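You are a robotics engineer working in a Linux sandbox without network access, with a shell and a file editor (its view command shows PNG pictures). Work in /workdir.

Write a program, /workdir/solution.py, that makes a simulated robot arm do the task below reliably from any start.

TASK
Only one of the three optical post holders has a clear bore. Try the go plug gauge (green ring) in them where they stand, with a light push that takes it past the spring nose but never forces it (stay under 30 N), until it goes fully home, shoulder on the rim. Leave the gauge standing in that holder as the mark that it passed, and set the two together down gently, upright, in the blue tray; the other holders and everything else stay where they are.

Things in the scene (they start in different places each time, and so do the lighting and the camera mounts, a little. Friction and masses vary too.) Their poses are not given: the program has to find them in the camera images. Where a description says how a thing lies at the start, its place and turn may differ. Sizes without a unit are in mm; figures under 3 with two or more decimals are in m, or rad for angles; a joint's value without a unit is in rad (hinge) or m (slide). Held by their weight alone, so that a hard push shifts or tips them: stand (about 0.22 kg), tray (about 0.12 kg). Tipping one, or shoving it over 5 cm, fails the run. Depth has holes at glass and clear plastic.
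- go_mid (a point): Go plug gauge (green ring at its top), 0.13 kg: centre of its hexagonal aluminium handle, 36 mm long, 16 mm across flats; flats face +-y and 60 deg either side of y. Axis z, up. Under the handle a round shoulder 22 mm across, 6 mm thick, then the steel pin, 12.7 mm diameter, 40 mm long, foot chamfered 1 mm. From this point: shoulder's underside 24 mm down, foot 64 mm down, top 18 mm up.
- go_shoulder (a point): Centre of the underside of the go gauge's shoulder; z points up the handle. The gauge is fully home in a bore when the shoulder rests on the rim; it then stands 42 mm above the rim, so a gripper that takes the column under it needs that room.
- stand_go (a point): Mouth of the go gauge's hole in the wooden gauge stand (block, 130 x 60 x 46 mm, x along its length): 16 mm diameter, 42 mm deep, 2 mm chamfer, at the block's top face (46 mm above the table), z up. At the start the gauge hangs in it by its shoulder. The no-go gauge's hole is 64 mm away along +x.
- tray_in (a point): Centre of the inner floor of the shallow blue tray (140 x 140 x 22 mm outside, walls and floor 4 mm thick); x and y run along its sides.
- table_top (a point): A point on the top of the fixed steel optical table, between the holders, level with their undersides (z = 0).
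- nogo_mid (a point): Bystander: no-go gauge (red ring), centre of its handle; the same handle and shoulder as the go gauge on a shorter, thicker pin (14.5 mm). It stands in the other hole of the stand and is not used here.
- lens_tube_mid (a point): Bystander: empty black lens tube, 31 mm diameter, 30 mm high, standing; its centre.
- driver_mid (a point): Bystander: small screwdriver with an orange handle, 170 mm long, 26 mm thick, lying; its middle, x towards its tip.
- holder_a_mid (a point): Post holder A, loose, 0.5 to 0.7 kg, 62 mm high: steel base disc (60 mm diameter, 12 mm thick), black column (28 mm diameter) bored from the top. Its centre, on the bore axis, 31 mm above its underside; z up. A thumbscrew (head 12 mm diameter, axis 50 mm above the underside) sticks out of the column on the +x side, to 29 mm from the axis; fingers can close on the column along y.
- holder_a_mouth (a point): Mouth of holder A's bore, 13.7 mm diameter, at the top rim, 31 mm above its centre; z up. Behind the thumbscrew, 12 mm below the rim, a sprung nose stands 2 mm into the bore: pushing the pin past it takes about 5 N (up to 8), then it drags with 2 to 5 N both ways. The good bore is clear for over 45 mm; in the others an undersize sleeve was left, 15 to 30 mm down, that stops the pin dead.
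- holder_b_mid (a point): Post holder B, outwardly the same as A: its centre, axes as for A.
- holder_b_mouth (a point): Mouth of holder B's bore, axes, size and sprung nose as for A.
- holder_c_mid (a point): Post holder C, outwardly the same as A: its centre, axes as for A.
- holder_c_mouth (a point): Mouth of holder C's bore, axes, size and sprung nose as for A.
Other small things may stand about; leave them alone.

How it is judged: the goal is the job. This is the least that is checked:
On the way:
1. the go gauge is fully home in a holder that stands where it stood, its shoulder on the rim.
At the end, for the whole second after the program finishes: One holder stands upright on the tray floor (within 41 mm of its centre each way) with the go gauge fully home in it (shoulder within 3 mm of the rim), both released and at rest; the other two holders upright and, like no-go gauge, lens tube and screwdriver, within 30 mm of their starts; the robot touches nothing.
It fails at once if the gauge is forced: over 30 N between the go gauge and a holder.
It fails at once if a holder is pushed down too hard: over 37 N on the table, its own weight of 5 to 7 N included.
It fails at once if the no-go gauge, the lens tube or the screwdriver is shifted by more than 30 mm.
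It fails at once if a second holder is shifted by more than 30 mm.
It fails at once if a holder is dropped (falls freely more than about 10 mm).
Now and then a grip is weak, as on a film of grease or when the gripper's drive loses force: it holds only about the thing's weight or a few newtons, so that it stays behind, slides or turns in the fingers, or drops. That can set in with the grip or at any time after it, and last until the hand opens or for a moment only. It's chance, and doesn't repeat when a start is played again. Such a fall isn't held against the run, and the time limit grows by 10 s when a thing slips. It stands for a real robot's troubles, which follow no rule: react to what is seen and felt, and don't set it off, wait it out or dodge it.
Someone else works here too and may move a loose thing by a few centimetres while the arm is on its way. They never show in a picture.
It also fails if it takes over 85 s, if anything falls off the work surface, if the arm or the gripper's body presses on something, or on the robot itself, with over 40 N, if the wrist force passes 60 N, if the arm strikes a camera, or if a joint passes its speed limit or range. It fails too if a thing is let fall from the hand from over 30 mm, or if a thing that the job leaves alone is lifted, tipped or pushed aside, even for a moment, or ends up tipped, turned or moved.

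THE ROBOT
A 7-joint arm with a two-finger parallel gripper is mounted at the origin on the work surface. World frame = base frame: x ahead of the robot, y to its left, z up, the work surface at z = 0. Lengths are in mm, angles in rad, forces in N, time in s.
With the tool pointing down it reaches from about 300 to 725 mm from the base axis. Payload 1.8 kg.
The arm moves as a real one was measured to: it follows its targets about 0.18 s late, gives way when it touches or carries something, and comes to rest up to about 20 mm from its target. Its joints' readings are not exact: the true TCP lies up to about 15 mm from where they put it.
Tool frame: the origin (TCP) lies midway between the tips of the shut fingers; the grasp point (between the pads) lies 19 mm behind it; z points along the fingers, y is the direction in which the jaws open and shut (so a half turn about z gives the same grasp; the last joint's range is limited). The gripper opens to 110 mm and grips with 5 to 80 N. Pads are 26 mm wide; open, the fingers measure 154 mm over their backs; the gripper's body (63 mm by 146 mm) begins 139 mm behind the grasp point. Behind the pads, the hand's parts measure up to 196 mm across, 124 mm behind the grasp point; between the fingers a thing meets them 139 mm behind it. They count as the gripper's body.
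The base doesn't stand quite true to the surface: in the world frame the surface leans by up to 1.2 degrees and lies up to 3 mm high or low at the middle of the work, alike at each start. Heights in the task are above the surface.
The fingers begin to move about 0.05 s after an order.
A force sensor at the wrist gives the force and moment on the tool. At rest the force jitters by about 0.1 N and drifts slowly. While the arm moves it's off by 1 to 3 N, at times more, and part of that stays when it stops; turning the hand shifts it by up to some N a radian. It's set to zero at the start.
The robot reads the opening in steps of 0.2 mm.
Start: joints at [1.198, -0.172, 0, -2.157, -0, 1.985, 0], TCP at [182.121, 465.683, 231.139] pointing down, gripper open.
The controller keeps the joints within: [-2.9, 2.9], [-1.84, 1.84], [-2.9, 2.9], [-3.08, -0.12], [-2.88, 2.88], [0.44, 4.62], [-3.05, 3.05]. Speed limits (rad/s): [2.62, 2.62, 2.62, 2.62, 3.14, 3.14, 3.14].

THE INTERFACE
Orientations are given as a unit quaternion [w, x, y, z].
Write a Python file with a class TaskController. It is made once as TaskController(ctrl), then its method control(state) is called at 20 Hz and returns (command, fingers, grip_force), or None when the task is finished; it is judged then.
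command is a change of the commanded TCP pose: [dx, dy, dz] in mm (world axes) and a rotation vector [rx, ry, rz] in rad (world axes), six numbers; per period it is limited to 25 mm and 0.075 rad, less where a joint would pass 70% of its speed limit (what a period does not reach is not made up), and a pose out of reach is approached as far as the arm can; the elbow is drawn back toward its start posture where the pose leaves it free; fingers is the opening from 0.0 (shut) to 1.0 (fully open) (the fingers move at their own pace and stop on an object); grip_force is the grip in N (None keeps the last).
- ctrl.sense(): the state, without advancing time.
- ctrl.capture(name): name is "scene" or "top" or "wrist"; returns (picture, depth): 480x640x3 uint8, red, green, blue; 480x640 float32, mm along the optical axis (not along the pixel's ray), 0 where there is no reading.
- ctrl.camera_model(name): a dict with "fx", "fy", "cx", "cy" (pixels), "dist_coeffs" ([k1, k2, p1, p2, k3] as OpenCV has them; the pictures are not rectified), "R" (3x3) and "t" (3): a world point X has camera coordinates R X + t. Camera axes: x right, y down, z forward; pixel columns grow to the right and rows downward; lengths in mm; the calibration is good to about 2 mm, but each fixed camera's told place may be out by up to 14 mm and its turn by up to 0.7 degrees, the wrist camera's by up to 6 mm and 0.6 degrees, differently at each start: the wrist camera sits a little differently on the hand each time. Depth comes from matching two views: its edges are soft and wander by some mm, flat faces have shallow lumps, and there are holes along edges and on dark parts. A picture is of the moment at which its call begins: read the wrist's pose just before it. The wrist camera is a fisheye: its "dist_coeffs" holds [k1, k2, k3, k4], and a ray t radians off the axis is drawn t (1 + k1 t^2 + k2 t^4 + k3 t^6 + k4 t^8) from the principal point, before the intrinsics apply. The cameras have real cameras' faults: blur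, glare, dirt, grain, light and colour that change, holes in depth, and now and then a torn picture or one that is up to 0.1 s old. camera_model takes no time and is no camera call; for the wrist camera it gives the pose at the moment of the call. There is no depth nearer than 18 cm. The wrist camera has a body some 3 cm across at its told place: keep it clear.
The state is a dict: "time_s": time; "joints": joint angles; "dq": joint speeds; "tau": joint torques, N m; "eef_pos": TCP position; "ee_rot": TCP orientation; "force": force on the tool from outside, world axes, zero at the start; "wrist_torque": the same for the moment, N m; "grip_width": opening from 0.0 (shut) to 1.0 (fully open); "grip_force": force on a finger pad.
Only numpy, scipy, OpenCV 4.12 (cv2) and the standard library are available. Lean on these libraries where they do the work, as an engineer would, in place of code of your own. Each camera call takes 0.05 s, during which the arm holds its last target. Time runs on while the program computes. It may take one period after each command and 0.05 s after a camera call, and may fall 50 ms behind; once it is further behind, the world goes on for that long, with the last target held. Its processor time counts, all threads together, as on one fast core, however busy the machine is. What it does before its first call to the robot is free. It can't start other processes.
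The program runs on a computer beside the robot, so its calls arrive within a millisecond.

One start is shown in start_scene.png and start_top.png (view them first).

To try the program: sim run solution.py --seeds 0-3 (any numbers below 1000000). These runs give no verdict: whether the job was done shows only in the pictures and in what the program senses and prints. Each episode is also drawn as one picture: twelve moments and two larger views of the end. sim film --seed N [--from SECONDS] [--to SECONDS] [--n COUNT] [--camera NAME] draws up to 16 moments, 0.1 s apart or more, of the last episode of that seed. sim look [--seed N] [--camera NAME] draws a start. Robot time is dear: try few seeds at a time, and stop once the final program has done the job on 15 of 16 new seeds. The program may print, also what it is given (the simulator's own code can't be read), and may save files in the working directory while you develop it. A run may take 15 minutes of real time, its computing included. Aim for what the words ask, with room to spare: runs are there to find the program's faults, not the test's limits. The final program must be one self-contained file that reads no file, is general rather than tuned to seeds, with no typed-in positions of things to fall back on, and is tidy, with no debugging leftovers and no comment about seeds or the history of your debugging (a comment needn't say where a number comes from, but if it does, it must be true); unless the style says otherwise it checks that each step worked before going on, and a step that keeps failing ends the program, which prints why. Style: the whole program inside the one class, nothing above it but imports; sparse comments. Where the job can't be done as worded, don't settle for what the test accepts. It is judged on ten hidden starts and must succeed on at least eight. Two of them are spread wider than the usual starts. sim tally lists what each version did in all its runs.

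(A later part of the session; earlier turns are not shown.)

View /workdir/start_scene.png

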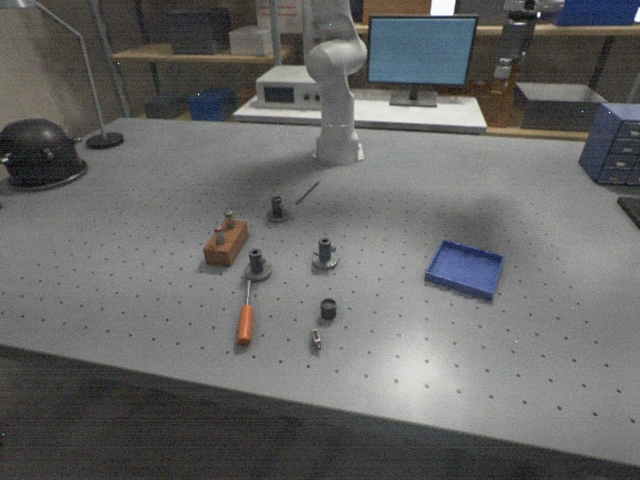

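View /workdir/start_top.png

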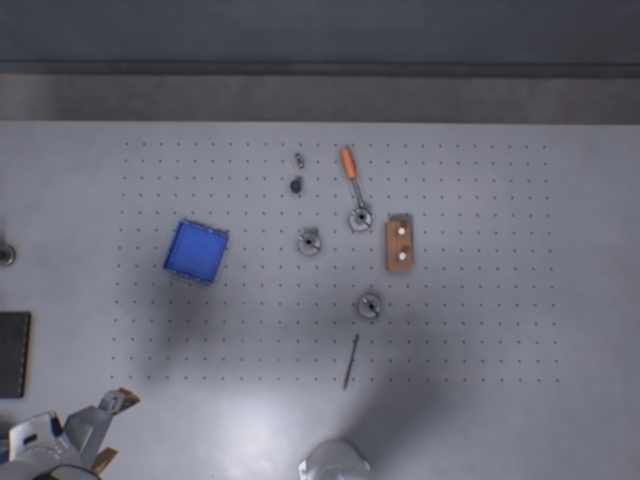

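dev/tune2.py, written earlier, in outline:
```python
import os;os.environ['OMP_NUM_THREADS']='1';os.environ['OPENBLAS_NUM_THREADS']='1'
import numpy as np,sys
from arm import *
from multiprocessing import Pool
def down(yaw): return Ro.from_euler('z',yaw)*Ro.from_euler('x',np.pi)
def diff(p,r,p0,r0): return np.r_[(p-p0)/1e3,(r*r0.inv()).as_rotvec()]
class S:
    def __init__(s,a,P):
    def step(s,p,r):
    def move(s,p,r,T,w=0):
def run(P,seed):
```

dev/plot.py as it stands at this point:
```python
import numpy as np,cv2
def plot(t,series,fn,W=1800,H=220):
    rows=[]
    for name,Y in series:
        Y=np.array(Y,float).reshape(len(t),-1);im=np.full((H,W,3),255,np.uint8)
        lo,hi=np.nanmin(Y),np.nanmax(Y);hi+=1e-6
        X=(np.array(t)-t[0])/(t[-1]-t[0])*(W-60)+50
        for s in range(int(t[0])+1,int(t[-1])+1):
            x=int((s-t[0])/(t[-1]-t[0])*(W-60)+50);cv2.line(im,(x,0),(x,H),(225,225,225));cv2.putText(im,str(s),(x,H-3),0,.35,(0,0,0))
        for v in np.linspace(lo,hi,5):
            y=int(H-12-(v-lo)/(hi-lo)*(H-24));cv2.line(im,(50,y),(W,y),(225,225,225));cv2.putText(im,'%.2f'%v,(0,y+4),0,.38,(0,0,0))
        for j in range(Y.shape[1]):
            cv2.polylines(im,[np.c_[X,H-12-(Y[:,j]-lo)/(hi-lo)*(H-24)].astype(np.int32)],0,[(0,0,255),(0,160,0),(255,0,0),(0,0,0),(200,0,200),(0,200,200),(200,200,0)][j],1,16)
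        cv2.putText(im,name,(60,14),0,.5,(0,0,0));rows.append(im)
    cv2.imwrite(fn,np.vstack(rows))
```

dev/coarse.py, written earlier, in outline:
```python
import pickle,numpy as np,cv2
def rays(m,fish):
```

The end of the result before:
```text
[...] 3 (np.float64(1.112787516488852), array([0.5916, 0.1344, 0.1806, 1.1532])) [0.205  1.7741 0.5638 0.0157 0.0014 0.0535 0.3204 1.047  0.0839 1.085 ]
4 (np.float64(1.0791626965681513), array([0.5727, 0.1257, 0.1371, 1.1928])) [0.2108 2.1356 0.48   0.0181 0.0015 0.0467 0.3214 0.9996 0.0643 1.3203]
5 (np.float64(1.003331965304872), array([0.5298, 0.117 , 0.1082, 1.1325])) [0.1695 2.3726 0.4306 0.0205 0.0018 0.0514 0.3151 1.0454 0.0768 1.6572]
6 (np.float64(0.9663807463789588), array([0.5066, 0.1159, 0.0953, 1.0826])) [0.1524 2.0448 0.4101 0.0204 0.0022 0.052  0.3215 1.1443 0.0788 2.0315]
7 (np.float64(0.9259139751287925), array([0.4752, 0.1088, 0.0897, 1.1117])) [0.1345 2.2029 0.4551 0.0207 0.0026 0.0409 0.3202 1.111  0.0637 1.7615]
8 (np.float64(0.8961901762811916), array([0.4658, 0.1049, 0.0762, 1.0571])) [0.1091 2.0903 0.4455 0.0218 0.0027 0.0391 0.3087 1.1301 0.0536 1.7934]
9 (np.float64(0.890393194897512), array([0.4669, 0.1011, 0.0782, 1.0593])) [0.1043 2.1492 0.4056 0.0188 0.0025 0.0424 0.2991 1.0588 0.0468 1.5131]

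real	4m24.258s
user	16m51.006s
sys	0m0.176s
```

```bash
cd /workdir; cat > dev/t3.py <<'E'
from tune2 import *
from plot import plot
P=[.1,2.1,.45,.02,.0025,.04,.3,1.1,.0,1.5]
print(cost(P));ser=[]
for k in (5,6,7):
    c,s=run(P,k);L=np.array(s.log);print(c)
    ser+=[('e',np.clip(L[:,12:15]*1e3,-3,3)),('r',np.clip(L[:,15:18]*57,-.6,.6))]
plot(np.arange(len(L))/20,ser,'pics/a.png',H=190)
E
python3 dev/t3.py
```

View /workdir/pics/a.png

```text
(np.float64(0.8659536327458445), array([0.46001173, 0.09483644, 0.06940337, 1.03970315]))
[0.55506275 0.11741061 0.05873455 0.99366218]
[0.92311236 0.11962948 0.07464982 1.21733237]
[0.59822188 0.09322576 0.06089105 0.96047018]
```

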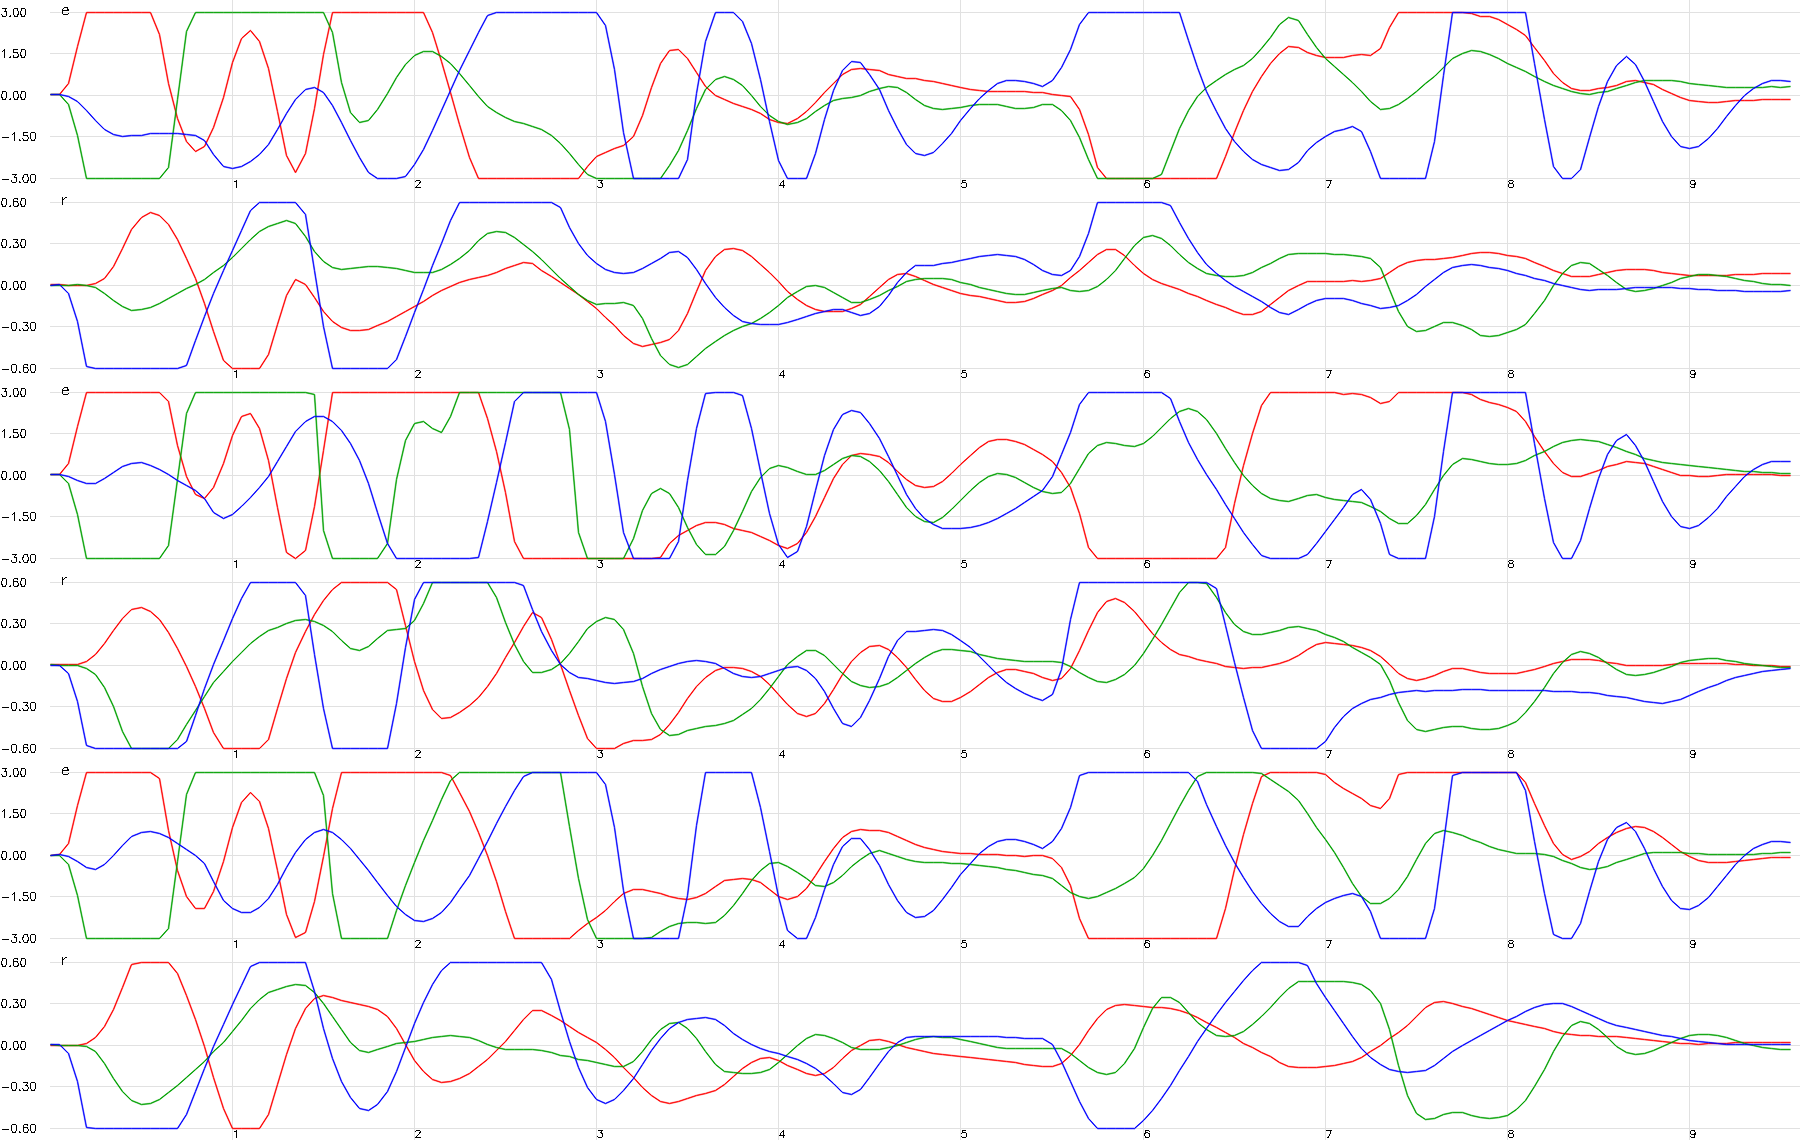

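```bash
cd /workdir; cat > dev/v3.py <<'E'
import pickle,numpy as np,cv2
from coarse import rays
np.set_printoptions(precision=4,suppress=True)
a=[];RY=None
for f in ['678','680']:
  log,fr=pickle.load(open(f'data/fly_{f}.pkl','rb'))
  for i,(tag,st,m,im,dp) in enumerate(fr):
    if RY is None: RY=rays(m,1)
    P=(RY*dp[...,None]-m['t'])@m['R'];C=-m['t']@m['R']
    roi=(dp>0)&(np.hypot(*(P[...,:2]-st['eef_pos'][:2]).transpose(2,0,1))<220)&(abs(P[...,2])<40)
    Q=P[roi][::5];A=np.c_[Q[:,:2]-st['eef_pos'][:2],np.ones(len(Q))];k=np.ones(len(Q),bool)
    for th in (6,3,2): c=np.linalg.lstsq(A[k],Q[k,2],rcond=None)[0];r=A@c-Q[:,2];k=abs(r)<th
    print(tag,st['eef_pos'].round(),c,r[k].std(),k.mean())
    h=P[...,2]-(P[...,:2]-st['eef_pos'][:2])@c[:2]-c[2]
    if f=='678' and i in (1,4,5,7):
        z=cv2.applyColorMap(np.clip((h+10)*2.2,0,255).astype(np.uint8),cv2.COLORMAP_TURBO);z[dp==0]=0
        z2=cv2.applyColorMap(np.clip(h*40+128,0,255).astype(np.uint8),cv2.COLORMAP_TURBO);z2[dp==0]=0
        a.append(np.vstack([cv2.resize(x[180:340,240:400],None,fx=3,fy=3,interpolation=0) for x in (cv2.convertScaleAbs(im[...,::-1],alpha=2),z)]+[cv2.resize(z2,(480,360))]))
cv2.imwrite('pics/b.png',np.hstack(a))
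E
python3 dev/v3.py
```

View /workdir/pics/b.png

```text
g150 [574. 418. 145.] [ 0.0145 -0.0196  3.617 ] 0.7865587581415605 0.97319719208679
g115 [573. 417. 110.] [ 0.0146 -0.0192  3.3237] 0.7649218327767193 0.9829081000743126
g115shut [573. 417. 110.] [ 0.0149 -0.019   3.2628] 0.7671327734286734 0.9810061010705652
g115r [573. 418. 110.] [ 0.0145 -0.0227  2.9044] 0.762293443740104 0.9731667823270876
h130 [675. 127. 123.] [ 0.0066 -0.0293  4.9447] 0.7755407185884 0.9438775510204082
h95 [676. 131.  91.] [ 0.0064 -0.0288  4.6564] 0.7483427284950072 0.948464593625884
h130 [558. 117. 126.] [ 0.006  -0.0253  5.171 ] 0.7919806440541199 0.9263915876100126
h95 [553. 116.  93.] [ 0.0059 -0.0241  5.0214] 0.7436601892987319 0.9318386547893104
h130 [452.  55. 126.] [ 0.0036 -0.0236  6.2059] 0.7844360492207978 0.9437700412276684
h95 [443.  52.  94.] [ 0.0032 -0.0222  6.1154] 0.7558413148575952 0.9464249949929902
g150 [ 500. -250.  155.] [-0.0089 -0.026   7.6996] 0.7964614510477273 0.9439969796123836
g115 [ 497. -250.  124.] [-0.0083 -0.0254  7.8852] 0.7851962601915131 0.9429033461873367
g115shut [ 498. -248.  122.] [-0.0082 -0.0268  7.8529] 0.780899287952768 0.9490638446330969
g115r [ 500. -245.  121.] [-0.0151 -0.034   7.5932] 0.7730528029407729 0.9501710376282783
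h130 [624.  13. 138.] [ 0.0033 -0.0246  4.3124] 0.8110151028021512 0.9184933995397844
h95 [624.  11. 103.] [ 0.0033 -0.0242  4.3734] 0.7589014843097717 0.918054977092878
h130 [500. 247. 137.] [ 0.0094 -0.0141  3.2495] 0.8126851732580653 0.8572459410703548
h95 [493. 244. 105.] [ 0.0087 -0.0133  3.3953] 0.7742749505781076 0.8579059829059829
h130 [391. 158. 138.] [ 0.0052 -0.0055  5.5466] 0.9686524530506216 0.6906573531246102
h95 [382. 153. 106.] [ 0.0062 -0.0052  5.4602] 0.9388159884454228 0.6925312096427034
```

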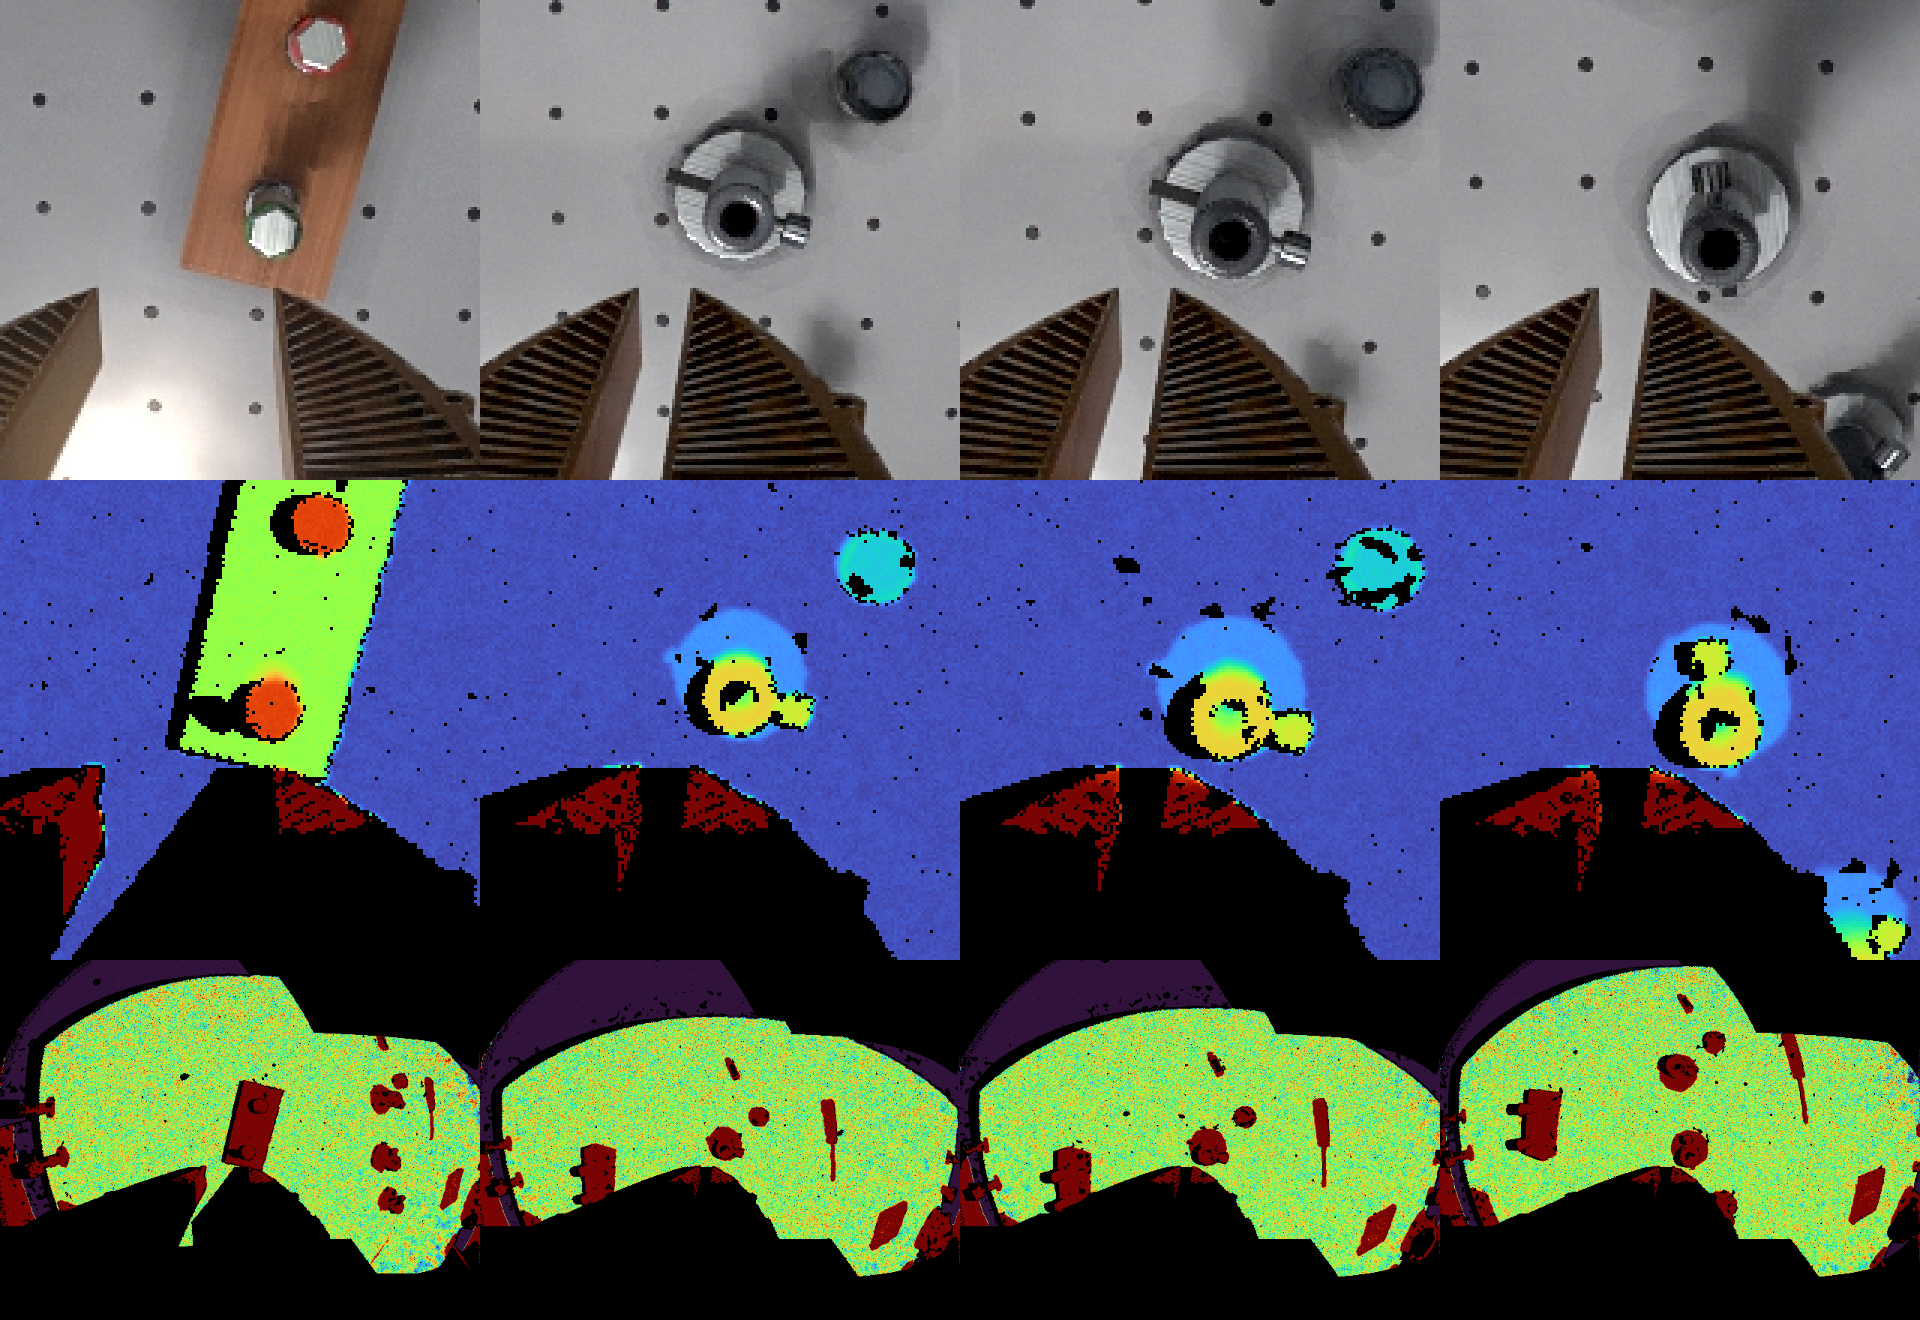

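```bash
cd /workdir; cat > dev/v4.py <<'E'
import pickle,numpy as np,cv2
from coarse import rays
from scipy.spatial.transform import Rotation as Ro
np.set_printoptions(precision=2,suppress=True)
a=[];RY=None
for k in range(8):
    d=pickle.load(open(f'data/start{k}.pkl','rb'));st=d['st'];m,im,dp=d['wrist'][0]
    if RY is None: RY=rays(m,1)
    R=Ro.from_quat(st['ee_rot'],scalar_first=True).as_matrix()
    K=np.array([[m['fx'],0,m['cx']],[0,m['fy'],m['cy']],[0,0,1]])
    P=((RY*dp[...,None]-m['t'])@m['R']-st['eef_pos'])@R
    col=[]
    for sg in (-1,1):
        X=np.array([[13,sg*55,0],[-13,sg*55,0],[13,sg*55,-30],[-13,sg*55,-30.]])@R.T+st['eef_pos']
        uv=cv2.fisheye.projectPoints((X@m['R'].T+m['t'])[None],np.zeros(3),np.zeros(3),K,m['dist_coeffs'])[0][0]
        u0,v0=int(uv[0,0])-24,int(uv[0,1])-12
        c=cv2.resize(im[v0:v0+48,u0:u0+48,::-1],None,fx=5,fy=5,interpolation=0);c=cv2.convertScaleAbs(c,alpha=130/c.mean())
        for p in uv: cv2.circle(c,tuple(((p-[u0,v0]+.5)*5).astype(int)),2,(0,255,0),-1)
        z=cv2.applyColorMap(np.clip(P[...,2]*4+160,0,255).astype(np.uint8),cv2.COLORMAP_TURBO);z[dp==0]=0
        col+=[c,cv2.resize(z[v0:v0+48,u0:u0+48],None,fx=5,fy=5,interpolation=0)]
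        s=(dp>0)&(abs(P[...,2]+15)<14)&(abs(P[...,1]-sg*62)<18)&(abs(P[...,0])<30)
        print(k,sg,s.sum(),np.percentile(P[s][:,0],[50,80,90]),np.percentile(sg*P[s][:,1],[5,20,40]))
    a.append(np.vstack(col))
cv2.imwrite('pics/b.png',np.hstack(a))
E
python3 dev/v4.py
```

View /workdir/pics/b.png

```text
0 -1 272 [ 4.26  9.67 10.29] [57.89 58.15 58.43]
0 1 92 [10.09 10.72 10.85] [51.11 52.24 56.35]
1 -1 276 [ 6.47 12.43 13.07] [54.1  54.47 54.84]
1 1 100 [12.11 12.94 13.16] [55.13 55.7  58.5 ]
2 -1 331 [3.22 8.49 9.01] [52.44 52.93 53.22]
2 1 138 [7.26 8.05 8.48] [56.44 57.03 60.01]
3 -1 294 [3.28 8.63 9.16] [52.53 52.85 53.11]
3 1 126 [9.01 9.62 9.8 ] [56.55 57.07 59.35]
4 -1 354 [ 6.81 12.73 13.29] [53.9  54.32 54.66]
4 1 113 [13.48 14.2  14.43] [55.47 56.12 58.75]
5 -1 291 [10.31 17.44 17.82] [52.13 52.75 53.11]
5 1 122 [16.47 17.2  17.38] [56.7  57.34 60.67]
6 -1 266 [ 4.   11.07 11.64] [52.22 52.82 53.23]
6 1 93 [11.01 11.65 11.89] [57.25 57.79 59.74]
7 -1 299 [ 5.35 11.   11.61] [55.4  55.76 56.02]
7 1 98 [11.73 12.48 12.84] [53.82 54.96 58.08]
```

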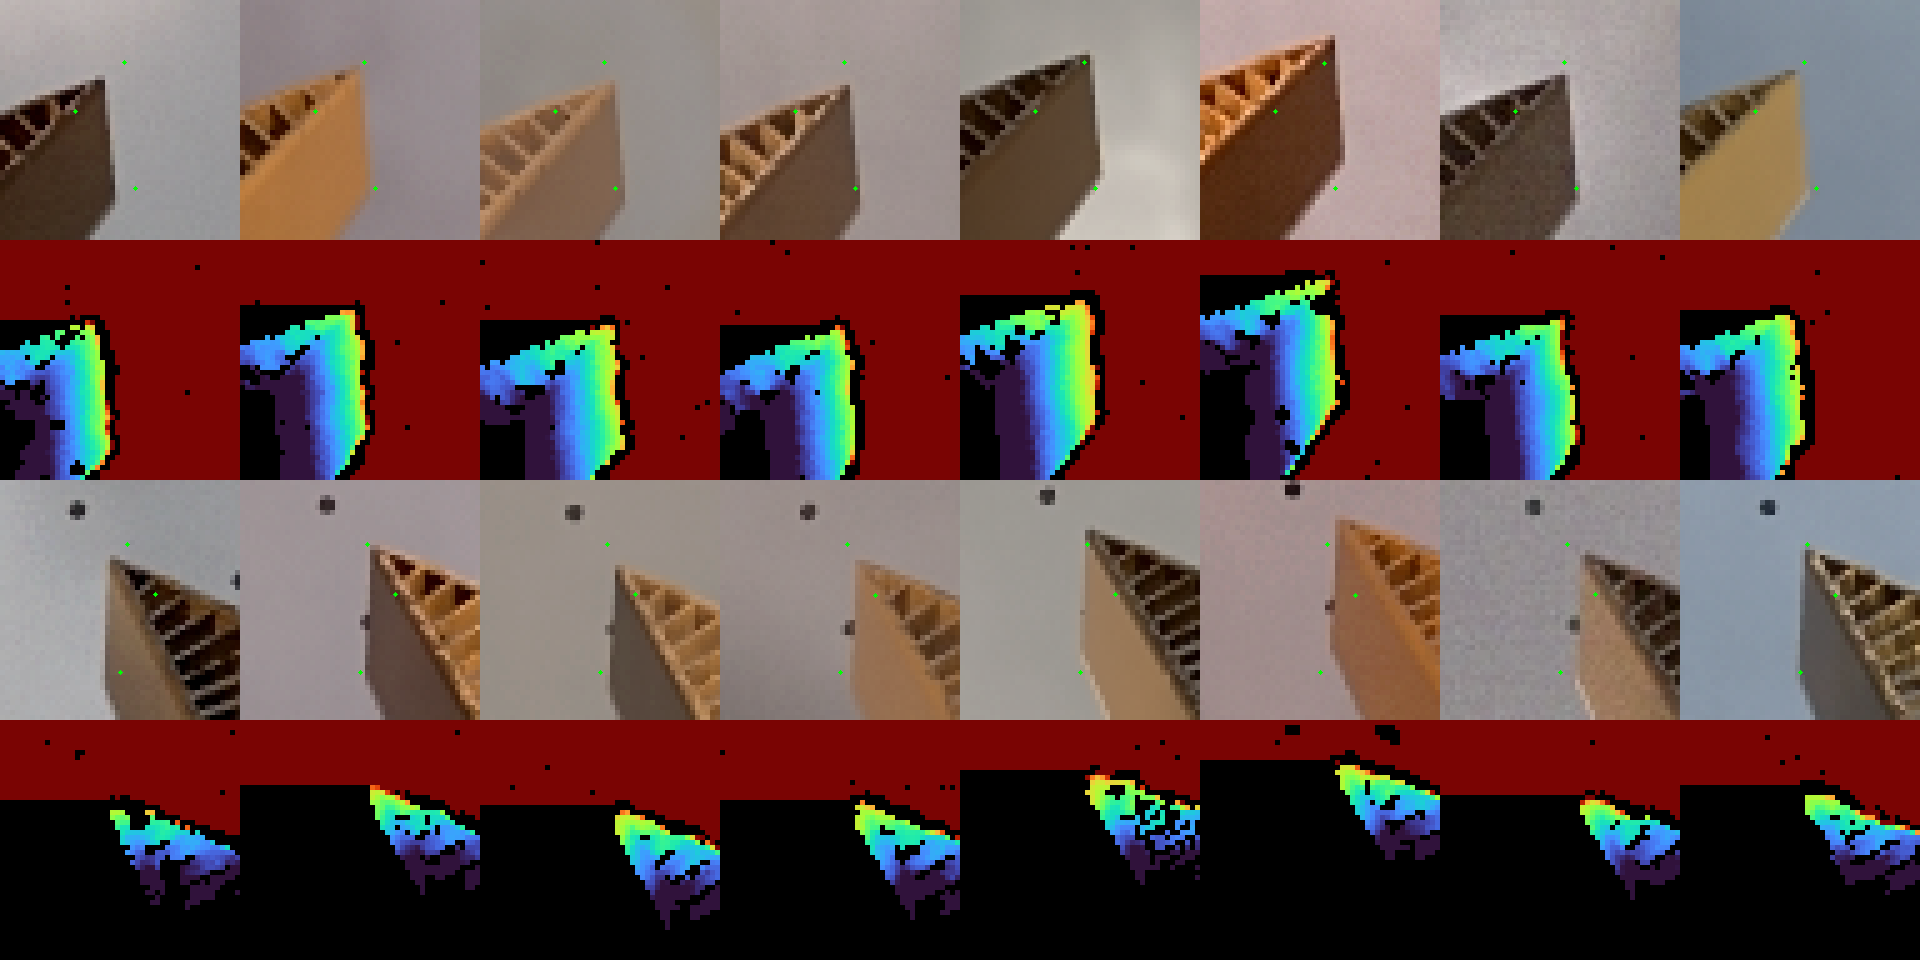

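```bash
cd /workdir; cat > solution.py <<'E'
from types import SimpleNamespace

import cv2
import numpy as np
from scipy import ndimage
from scipy.spatial.transform import Rotation


class TaskController:
    DT = 0.05
    UP = np.array([0.0, 0.0, 1.0])
    # Arm: modified DH rows (a, d, sin alpha); springs and friction fitted to logged motion.
    DH = ((0, 333, 0), (0, 0, -1), (0, 316, 1), (82.5, 0, 1), (-82.5, 384, -1), (0, 0, 1), (88, 0, 1))
    FLANGE = 107.0
    JOINT_SPRING = np.diag([40.0, 30, 50, 25, 35, 25, 10])
    FLANGE_SPRING = np.diag([400.0, 400, 400, 15, 15, 15])
    FRICTION = np.array([0.57, 1.03, 0.65, 1.03, 0.9, 0.6, 0.52])
    RIM = 62.0
    GAUGE = 82.0
    GAUGE_TOP = 88.0
    GRIP_DEPTH = 33.0

    def __init__(self, ctrl):
        self.ctrl = ctrl
        self.state = ctrl.sense()
        self.rays = {name: self.pixel_rays(name) for name in ("top", "wrist")}
        self.goal, self.goal_rot = self.pos, self.rot
        self.sent, self.sent_rot = self.pos, self.rot
        self.lag, self.last_step = np.zeros(6), np.zeros(6)
        self.bias, self.stiction = np.zeros(7), np.zeros(7)
        self.servo_time = self.state["time_s"]
        self.opening, self.squeeze, self.load = 110.0, 40.0, 0.0
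        self.camera_shift = np.zeros(3)
        self.job = self.run()

    def control(self, state):
        self.state = state
        try:
            return next(self.job)
        except StopIteration:
            return None

    @property
    def pos(self):
        return np.array(self.state["eef_pos"], float)

    @property
    def rot(self):
        return Rotation.from_quat(self.state["ee_rot"], scalar_first=True)

    @property
    def width(self):
        return 110.0 * self.state["grip_width"]

    # ---- motion

    @staticmethod
    def twist(pos, rot, pos0, rot0):
        return np.r_[(pos - pos0) / 1000, (rot * rot0.inv()).as_rotvec()]

    def arm_model(self):
        frame, axes, origins = np.eye(4), [], []
        for (a, d, sa), q in zip(self.DH, self.state["joints"]):
            ca, c, s = 1 - abs(sa), np.cos(q), np.sin(q)
            frame = frame @ [[c, -s, 0, a], [s * ca, c * ca, -sa, -d * sa], [s * sa, c * sa, ca, d * ca], [0, 0, 0, 1]]
            axes.append(frame[:3, 2])
            origins.append(frame[:3, 3])
        tcp, flange = (np.vstack([np.cross(axes, point - np.array(origins)).T / 1000, np.transpose(axes)])
                       for point in (self.pos, origins[-1] + self.FLANGE * axes[-1]))
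        return tcp, self.JOINT_SPRING + flange.T @ self.FLANGE_SPRING @ flange

    def servo(self, goal, rot=None, soft=None):
        rot = self.goal_rot if rot is None else rot
        jac, spring = self.arm_model()
        inverse = np.linalg.pinv(jac)
        give = jac @ np.linalg.inv(spring)
        periods = max(1, round((self.state["time_s"] - self.servo_time) / self.DT))
        self.servo_time = self.state["time_s"]
        step = self.twist(goal, rot, self.goal, self.goal_rot)
        self.lag = (self.lag - 0.3 * (self.lag - self.last_step)) * 0.7 ** (periods - 1)
        error = self.twist(self.goal, self.goal_rot, self.pos, self.rot) - self.lag
        self.lag, self.last_step = self.lag + step, step
        self.goal, self.goal_rot = np.array(goal, float), rot

        offset = np.zeros(6)
        if soft is not None:
            axis = np.r_[soft, 0, 0, 0]
            behind = error @ axis
            error -= behind * axis
            pure = give @ jac.T @ axis
            offset += behind * (pure / (pure @ axis) - axis)
        joint_error = inverse @ error
        self.bias += 2.1 * self.DT * np.clip(spring @ joint_error, -self.FRICTION, self.FRICTION)
        self.stiction = np.clip(self.stiction + inverse @ step / 0.0025 + joint_error / 0.025, -1, 1)
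        offset += 0.1 * error + give @ (self.bias + 0.5 * self.FRICTION * self.stiction + self.load * jac[2])

        change = self.twist(self.goal + 1000 * offset[:3], Rotation.from_rotvec(offset[3:]) * rot,
                            self.sent, self.sent_rot) * [1000, 1000, 1000, 1, 1, 1]
        change /= max(1, np.linalg.norm(change[:3]) / 24, np.linalg.norm(change[3:]) / 0.07)
        self.sent = self.sent + change[:3]
        self.sent_rot = Rotation.from_rotvec(change[3:]) * self.sent_rot
        return change, self.opening / 110, self.squeeze

    def hold(self, seconds, soft=None):
        for _ in range(round(seconds / self.DT)):
            yield self.servo(self.goal, soft=soft)

    def move(self, goal, rot=None, speed=400.0, soft=None):
        start, start_rot = self.goal, self.goal_rot
        way = self.twist(goal, start_rot if rot is None else rot, start, start_rot)
        length, angle = 1000 * np.linalg.norm(way[:3]), np.linalg.norm(way[3:])
        seconds = max(1.5 * length / speed, np.sqrt(length / 200), 1.5 * angle / 1.25, np.sqrt(angle), 0.2)
        for u in np.linspace(0, 1, int(seconds / self.DT) + 2)[1:]:
            u = u * u * (3 - 2 * u)
            yield self.servo(start + 1000 * u * way[:3], Rotation.from_rotvec(u * way[3:]) * start_rot, soft)

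    def settle(self, speed=6.0, limit=1.0):
        yield from self.hold(0.2)
        for _ in range(round(limit / self.DT)):
            before = self.pos
            yield self.servo(self.goal)
            if np.linalg.norm(self.pos - before) < speed * self.DT:
                return

    def tare(self):
        samples = []
        for _ in range(4):
            yield self.servo(self.goal)
            samples.append(self.state["force"])
        return np.mean(samples, axis=0)

    @classmethod
    def pointing_down(cls, yaw, up=UP):
        x = np.array([np.cos(yaw), np.sin(yaw), 0.0])
        x -= (x @ up) * up
        x /= np.linalg.norm(x)
        return Rotation.from_matrix(np.column_stack([x, np.cross(x, up), -up]))

    @property
    def yaw(self):
        x = self.goal_rot.apply([1.0, 0, 0])
        return np.arctan2(x[1], x[0])

    @staticmethod
    def nearest(angle, wanted, period=np.pi):
        return angle + period * round((wanted - angle) / period)

    # ---- vision

    def pixel_rays(self, name):
        model = self.ctrl.camera_model(name)
        pixels = np.dstack(np.meshgrid(np.arange(640.0), np.arange(480.0))).reshape(-1, 1, 2)
        undistort = cv2.fisheye.undistortPoints if name == "wrist" else cv2.undistortPoints
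        xy = undistort(pixels, self.intrinsics(model), np.asarray(model["dist_coeffs"], float))
        return np.dstack([xy.reshape(480, 640, 2), np.ones((480, 640))]).astype(np.float32)

    @staticmethod
    def intrinsics(model):
        return np.array([[model["fx"], 0, model["cx"]], [0, model["fy"], model["cy"]], [0, 0, 1]])

    def look(self, name="wrist"):
        self.state = self.ctrl.sense()
        model = self.ctrl.camera_model(name)
        rgb, depth = self.ctrl.capture(name)
        view = SimpleNamespace(rgb=rgb, model=model, pos=self.pos, rot=self.rot)
        turn = np.asarray(model["R"]).T
        eye = -turn @ model["t"]
        if name == "wrist":
            eye = eye + view.rot.apply(self.camera_shift)
        valid = depth > 0
        local = self.rays[name][valid] * depth[valid][:, None]
        sparse = local[::11] @ turn.T + eye
        centre, radius = (view.pos[:2], 260) if name == "wrist" else ((520.0, 0.0), 330)
        sparse = sparse[(np.hypot(*(sparse[:, :2] - centre).T) < radius) & (abs(sparse[:, 2]) < 45)]
        design = np.c_[sparse[:, :2] - centre, np.ones(len(sparse))]
        plane = np.array([0, 0, np.median(sparse[:, 2])])
        for band in (12, 6, 4, 2.5) if name == "wrist" else (15, 10, 6):
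            near = abs(design @ plane - sparse[:, 2]) < band
            plane = np.linalg.lstsq(design[near], sparse[near, 2], rcond=None)[0]
        view.up = np.r_[-plane[:2], 1] / np.linalg.norm(np.r_[plane[:2], 1])
        view.tilt = Rotation.from_rotvec(np.cross(self.UP, view.up)).as_matrix()
        view.origin = np.r_[centre, plane[2]] - view.tilt @ np.r_[centre, 0]
        view.turn, view.eye = view.tilt.T @ turn, view.tilt.T @ (eye - view.origin)
        view.points = local @ view.turn.T.astype(np.float32) + view.eye.astype(np.float32)
        view.colours = rgb[valid]
        return view

    @staticmethod
    def to_world(view, xy, height):
        return view.tilt @ np.r_[xy[:2], height] + view.origin

    @staticmethod
    def to_level(view, point):
        return (point - view.origin) @ view.tilt

    def sample(self, view, points, image=None):
        local = (points.reshape(1, -1, 3) - view.eye) @ view.turn
        uv = cv2.fisheye.projectPoints(local, np.zeros(3), np.zeros(3), self.intrinsics(view.model),
                                       np.asarray(view.model["dist_coeffs"], float))[0]
        uv = uv.reshape(-1, points.shape[-2], 2).astype(np.float32)
        return cv2.remap(view.rgb.astype(np.float32) if image is None else image, uv, None, cv2.INTER_CUBIC)

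    @staticmethod
    def around(view, xy, radius):
        offset = view.points[:, :2] - np.float32(xy[:2])
        return offset[:, 0] ** 2 + offset[:, 1] ** 2 < radius ** 2

    def calibrate_wrist(self):
        shifts = []
        for _ in range(3):
            view = self.look()
            points = view.points[view.points[:, 2] > 150]
            points = view.rot.inv().apply(points @ view.tilt.T + view.origin - view.pos)
            x, y, z = points[(abs(points[:, 0]) < 30) & (abs(points[:, 1] + 62) < 22) & (abs(points[:, 2] + 12) < 24)].T
            front = np.percentile(x, 85)
            pad = np.median(y[(x < front - 4) & (z < -12)])
            tip = np.percentile(z[(abs(y - pad) < 0.8) & (x < front - 4)], 97)
            shifts.append([13 - front, -self.width / 2 - pad, -tip])
        self.camera_shift = np.median(shifts, axis=0)

    def survey(self):
        views = [self.look("top") for _ in range(2)]
        points = np.vstack([view.points for view in views])
        colours = np.vstack([view.colours for view in views]).astype(float)
        reach = np.hypot(points[:, 0], points[:, 1])
        keep = (points[:, 0] > 200) & (reach > 250) & (reach < 830) & (points[:, 2] < 110)
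        points, colours = points[keep], colours[keep]
        self.holders, self.stand = [], None
        for members in self.clusters(points, points[:, 2] > 36, 5.0):
            blob = points[members]
            if len(blob) < 50: continue
            centre, size, angle = cv2.minAreaRect(blob[:, :2].copy())
            if 110 < max(size) < 160 and 45 < min(size) < 90:
                self.stand = np.array(centre)
                self.stand_yaw = np.radians(angle + (90 if size[0] < size[1] else 0))
            elif 20 < min(size) and max(size) < 62 and 45 < np.percentile(blob[:, 2], 90) < 70:
                self.holders.append(np.median(blob[:, :2], axis=0))
        blue = (colours[:, 2] > 1.45 * colours[:, 0]) & (colours[:, 2] > 1.25 * colours[:, 1]) & (points[:, 2] < 30)
        tray = max(self.clusters(points, blue, 5.0), key=len)
        self.tray = np.array(cv2.minAreaRect(points[tray, :2].copy())[0])

    @staticmethod
    def clusters(points, chosen, cell):
        index = np.flatnonzero(chosen)
        if not len(index):
            return []
        cells = ((points[index, :2] - points[index, :2].min(axis=0)) / cell).astype(int)
        grid = np.zeros(cells.max(axis=0) + 1, bool)
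        grid[tuple(cells.T)] = True
        labels, count = ndimage.label(grid, np.ones((3, 3)))
        return [index[labels[tuple(cells.T)] == n + 1] for n in range(count)]

    def find_gauge(self, view, xy, radius):
        near = self.around(view, xy, radius)
        points = view.points[near]
        best, best_green = None, 0.0
        for members in self.clusters(points, (points[:, 2] > 82) & (points[:, 2] < 94), 3.0):
            if len(members) < 60: continue
            centre = points[members].mean(axis=0)
            centre[2] = np.median(points[members, 2])
            ring = self.sample(view, self.rings(centre, np.arange(8.0, 10.1, 0.5))).reshape(-1, 3)
            green = np.mean((ring[:, 1] - ring[:, 0]) / (ring.sum(axis=1) + 10))
            if green > best_green:
                best, best_green = centre, green
        return best

    @staticmethod
    def rings(centre, radii, count=72):
        angles = np.arange(count) * 2 * np.pi / count
        return centre + np.multiply.outer(radii, np.c_[np.cos(angles), np.sin(angles), np.zeros(count)])

    def hexagon_yaw(self, view, top):
        red = self.sample(view, self.rings(top, np.array([8.0, 8.5, 9.0])))[..., 0].mean(axis=0)
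        return -np.angle(np.fft.fft(red)[6]) / 6

    def find_holder(self, view, xy, radius):
        half = int(radius) + 40
        points = view.points[self.around(view, xy, half - 1)]
        cells = np.round(points[:, :2] - xy[:2]).astype(int) + half
        r = np.hypot(*np.mgrid[-38:39, -38:39])
        score = 0
        for low, high, kernel in ((-5, 5, -1.0 * (r < 30)), (9, 15, 1.0 * ((r > 14) & (r < 30)) - (r < 13) - (r > 31)),
                                  (57, 66, 2.0 * (r < 14) - 2.0 * (r > 15))):
            grid = np.zeros((2 * half + 1, 2 * half + 1), np.float32)
            np.add.at(grid, tuple(cells[(points[:, 2] > low) & (points[:, 2] < high)].T), 1)
            score = score + cv2.filter2D(grid, -1, kernel * (r < 38), borderType=cv2.BORDER_CONSTANT)
        peak = np.unravel_index(np.argmax(score), score.shape)
        return xy[:2] + peak - half, score.max()
E
cat > dev/wrap.py <<'E'

import pickle as _pk, traceback as _tb
_Base=TaskController
class _Rec:
    def __init__(s,c,o): s.c=c;s.o=o
    def sense(s): return s.c.sense()
    def camera_model(s,n): return s.c.camera_model(n)
    def capture(s,n):
        import sys
        st=s.c.sense();m=s.c.camera_model(n);r=s.c.capture(n)
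        f=sys._getframe(2);tag=[]
        while f and f.f_code.co_name!='control' and len(tag)<4: tag.append(f.f_code.co_name);f=f.f_back
        s.o.frames.append(dict(name=n,st=st,m=m,rgb=r[0],depth=r[1],tag='<'.join(tag),shift=getattr(s.o,'camera_shift',None)));return r
class TaskController(_Base):
    def __init__(s,c):
        s.frames=[];s.log=[];s.key=None;super().__init__(_Rec(c,s))
    def dump(s):
        import zlib,time
        key=zlib.crc32(s.frames[0]['m']['t'].tobytes())%10000
        _pk.dump((s.log,s.frames),open(f'/workdir/data/run_{key}.pkl','wb'));print('key',key)
    def control(s,st):
        try: r=super().control(st)
        except Exception: print(_tb.format_exc());r=None
        g=s.job;names=[]
        while g is not None and getattr(g,'gi_frame',None): names.append(g.gi_code.co_name);g=g.gi_yieldfrom
        s.log.append((st,s.goal.copy(),s.goal_rot.as_quat(),s.sent.copy(),'>'.join(names)))
        if r is None or st['time_s']>100: s.dump();return None
        return r
E
cat > dev/p3.py <<'E'

    def run(self):
        self.survey(); self.calibrate_wrist(); print(self.camera_shift,self.holders,self.stand,self.stand_yaw,self.tray)
        yaw=self.nearest(self.stand_yaw,np.arctan2(self.stand[1],self.stand[0]))
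        self.opening=44
        yield from self.move(np.r_[self.stand-45*np.array([np.cos(yaw),np.sin(yaw)]),135],self.pointing_down(yaw))
        yield from self.settle()
        v=self.look(); top=self.find_gauge(v,self.stand,110); hy=self.hexagon_yaw(v,top); print(top,hy,yaw)
        yaw=self.nearest(hy,yaw,np.pi/3)
        yield from self.move(self.to_world(v,top,100),self.pointing_down(yaw,v.up))
        yield from self.settle()
        v=self.look(); top=self.find_gauge(v,top,30); print(top,self.hexagon_yaw(v,top))
        yield from self.move(self.to_world(v,top,55),self.pointing_down(yaw,v.up),speed=60)
        yield from self.hold(.6); self.look()
        self.opening=0
        yield from self.hold(.6); self.look(); print(self.width)
        self.load=1.3
        yield from self.move(self.goal+v.up*95,speed=100)
        yield from self.settle(); self.look(); self.look()
        for h in self.holders:
            back=self.goal_rot.apply([-20,0,0])
            yield from self.move(np.r_[h,150]+back)
            yield from self.settle()
            v=self.look(); xy,sc=self.find_holder(v,h,60); print(xy,sc)
            yield from self.move(self.to_world(v,xy,140)+back,self.pointing_down(yaw,v.up))
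            yield from self.settle()
            self.look(); self.look()
            yield from self.move(self.to_world(v,xy,118),speed=40)
            yield from self.hold(.5); self.look()
            yield from self.move(self.to_world(v,xy,150))
E
cat solution.py dev/p3.py dev/wrap.py > dev/probe3.py; sim run dev/probe3.py --seeds 0-3
```

```text
seed 0: ran (6.22 s, 0.07 s of it while the program computed)
  peaks (forces smoothed over 0.04 s; joint_speed as a share of its limit): {'wrist_N': 0.97, 'joint_speed': 0.37}
  printed:
    [ 4.10642113 -1.93189712  8.17234434] [array([440.86554 ,  30.259014], dtype=float32), array([548.1897  , 123.927475], dtype=float32), array([ 679.5768, -113.5901], dtype=float32)] [ 585.3840332 -374.3409729] 3.0349612814396747 [450.89300537 242.40499878]
    Traceback (most recent call last):
      File "/workdir/dev/probe3.py", line 340, in control
        try: r=super().control(st)
               ~~~~~~~~~~~~~~~^^^^
      File "/workdir/dev/probe3.py", line 39, in control
        return next(self.job)
      File "/workdir/dev/probe3.py", line 296, in run
        v=self.look(); top=self.find_gauge(v,self.stand,110); hy=self.hexagon_yaw(v,top); print(top,hy,yaw)
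                                                                 ~~~~~~~~~~~~~~~~^^^^^^^
      File "/workdir/dev/probe3.py", line 273, in hexagon_yaw
        red = self.sample(view, self.rings(top, np.array([8.0, 8.5, 9.0])))[..., 0].mean(axis=0)
                                ~~~~~~~~~~^^^^^^^^^^^^^^^^^^^^^^^^^^^^^^^^
      File "/workdir/dev/probe3.py", line 270, in rings
        return centre + np.multiply.outer(radii, np.c_[np.cos(angles), np.sin(angles), np.zeros(count)])
               ~~~~~~~^~~~~~~~~~~~~~~~~~~~~~~~~~~~~~~~~~~~~~~~~~~~~~~~~~~~~~~~~~~~~~~~~~~~~~~~~~~~~~~~~~
    TypeError: unsupported operand type(s) for +: 'NoneType' and 'float'
    
    key 7975
seed 1: ran (6.25 s, 0.15 s of it while the program computed)
  peaks (forces smoothed over 0.04 s; joint_speed as a share of its limit): {'wrist_N': 1.47, 'joint_speed': 0.28}
  printed:
    [3.04411981 3.30349101 8.83263718] [array([446.71918,  48.31921], dtype=float32), array([556.1947  , 112.285614], dtype=float32), array([676.6432 , 125.82535], dtype=float32)] [607.34014893 407.5802002 ] 2.8226334398401094 [ 429.49697876 -424.83331299]
    [602.5847   387.88168   87.491516] -0.12602441 -0.3189592137496837
    Traceback (most recent call last):
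      File "/workdir/dev/probe3.py", line 340, in control
        try: r=super().control(st)
               ~~~~~~~~~~~~~~~^^^^
      File "/workdir/dev/probe3.py", line 39, in control
        return next(self.job)
      File "/workdir/dev/probe3.py", line 300, in run
        v=self.look(); top=self.find_gauge(v,top,30); print(top,self.hexagon_yaw(v,top))
                                                                ~~~~~~~~~~~~~~~~^^^^^^^
      File "/workdir/dev/probe3.py", line 273, in hexagon_yaw
        red = self.sample(view, self.rings(top, np.array([8.0, 8.5, 9.0])))[..., 0].mean(axis=0)
                                ~~~~~~~~~~^^^^^^^^^^^^^^^^^^^^^^^^^^^^^^^^
      File "/workdir/dev/probe3.py", line 270, in rings
        return centre + np.multiply.outer(radii, np.c_[np.cos(angles), np.sin(angles), np.zeros(count)])
               ~~~~~~~^~~~~~~~~~~~~~~~~~~~~~~~~~~~~~~~~~~~~~~~~~~~~~~~~~~~~~~~~~~~~~~~~~~~~~~~~~~~~~~~~~
    TypeError: unsupported operand type(s) for +: 'NoneType' and 'float'
    
    key 7528
seed 2: ran (6.16 s, 0.06 s of it while the program computed)
  peaks (forces smoothed over 0.04 s; joint_speed as a share of its limit): {'wrist_N': 0.97, 'joint_speed': 0.36}
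  printed:
    [ 4.30780505 -1.78519779  4.72710031] [array([390.58008, 220.3374 ], dtype=float32), array([461.27222 ,  34.192173], dtype=float32), array([ 527.66626 , -114.718216], dtype=float32)] [ 508.84112549 -380.11477661] 3.09098526918529 [531.13342285 409.23971558]
    Traceback (most recent call last):
      File "/workdir/dev/probe3.py", line 340, in control
        try: r=super().control(st)
               ~~~~~~~~~~~~~~~^^^^
      File "/workdir/dev/probe3.py", line 39, in control
        return next(self.job)
      File "/workdir/dev/probe3.py", line 296, in run
        v=self.look(); top=self.find_gauge(v,self.stand,110); hy=self.hexagon_yaw(v,top); print(top,hy,yaw)
                                                                 ~~~~~~~~~~~~~~~~^^^^^^^
      File "/workdir/dev/probe3.py", line 273, in hexagon_yaw
        red = self.sample(view, self.rings(top, np.array([8.0, 8.5, 9.0])))[..., 0].mean(axis=0)
                                ~~~~~~~~~~^^^^^^^^^^^^^^^^^^^^^^^^^^^^^^^^
      File "/workdir/dev/probe3.py", line 270, in rings
        return centre + np.multiply.outer(radii, np.c_[np.cos(angles), np.sin(angles), np.zeros(count)])
               ~~~~~~~^~~~~~~~~~~~~~~~~~~~~~~~~~~~~~~~~~~~~~~~~~~~~~~~~~~~~~~~~~~~~~~~~~~~~~~~~~~~~~~~~~
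    TypeError: unsupported operand type(s) for +: 'NoneType' and 'float'
    
    key 1578
seed 3: ran (5.6 s, 0.05 s of it while the program computed)
  peaks (forces smoothed over 0.04 s; joint_speed as a share of its limit): {'wrist_N': 1.12, 'joint_speed': 0.23}
  printed:
    [ 0.16349024 -0.41775893  8.920095  ] [array([ 491.77505, -230.64267], dtype=float32), array([ 612.5853 , -154.55266], dtype=float32), array([648.28174 ,  47.537426], dtype=float32)] [539.09814453 234.21028137] 2.599968605048429 [ 417.1696167  -384.71447754]
    [526.0199  250.79303  87.56583] -0.51439506 -0.5416240485413639
    Traceback (most recent call last):
      File "/workdir/dev/probe3.py", line 340, in control
        try: r=super().control(st)
               ~~~~~~~~~~~~~~~^^^^
      File "/workdir/dev/probe3.py", line 39, in control
        return next(self.job)
      File "/workdir/dev/probe3.py", line 300, in run
        v=self.look(); top=self.find_gauge(v,top,30); print(top,self.hexagon_yaw(v,top))
                                                                ~~~~~~~~~~~~~~~~^^^^^^^
      File "/workdir/dev/probe3.py", line 273, in hexagon_yaw
        red = self.sample(view, self.rings(top, np.array([8.0, 8.5, 9.0])))[..., 0].mean(axis=0)
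                                ~~~~~~~~~~^^^^^^^^^^^^^^^^^^^^^^^^^^^^^^^^
      File "/workdir/dev/probe3.py", line 270, in rings
        return centre + np.multiply.outer(radii, np.c_[np.cos(angles), np.sin(angles), np.zeros(count)])
               ~~~~~~~^~~~~~~~~~~~~~~~~~~~~~~~~~~~~~~~~~~~~~~~~~~~~~~~~~~~~~~~~~~~~~~~~~~~~~~~~~~~~~~~~~
    TypeError: unsupported operand type(s) for +: 'NoneType' and 'float'
    
    key 5120
seed 0 drawn, picture: /workdir/pics/film_15_0.png
seed 1 drawn, picture: /workdir/pics/film_15_1.png
seed 2 drawn, picture: /workdir/pics/film_15_2.png
seed 3 drawn, picture: /workdir/pics/film_15_3.png
4 run
```

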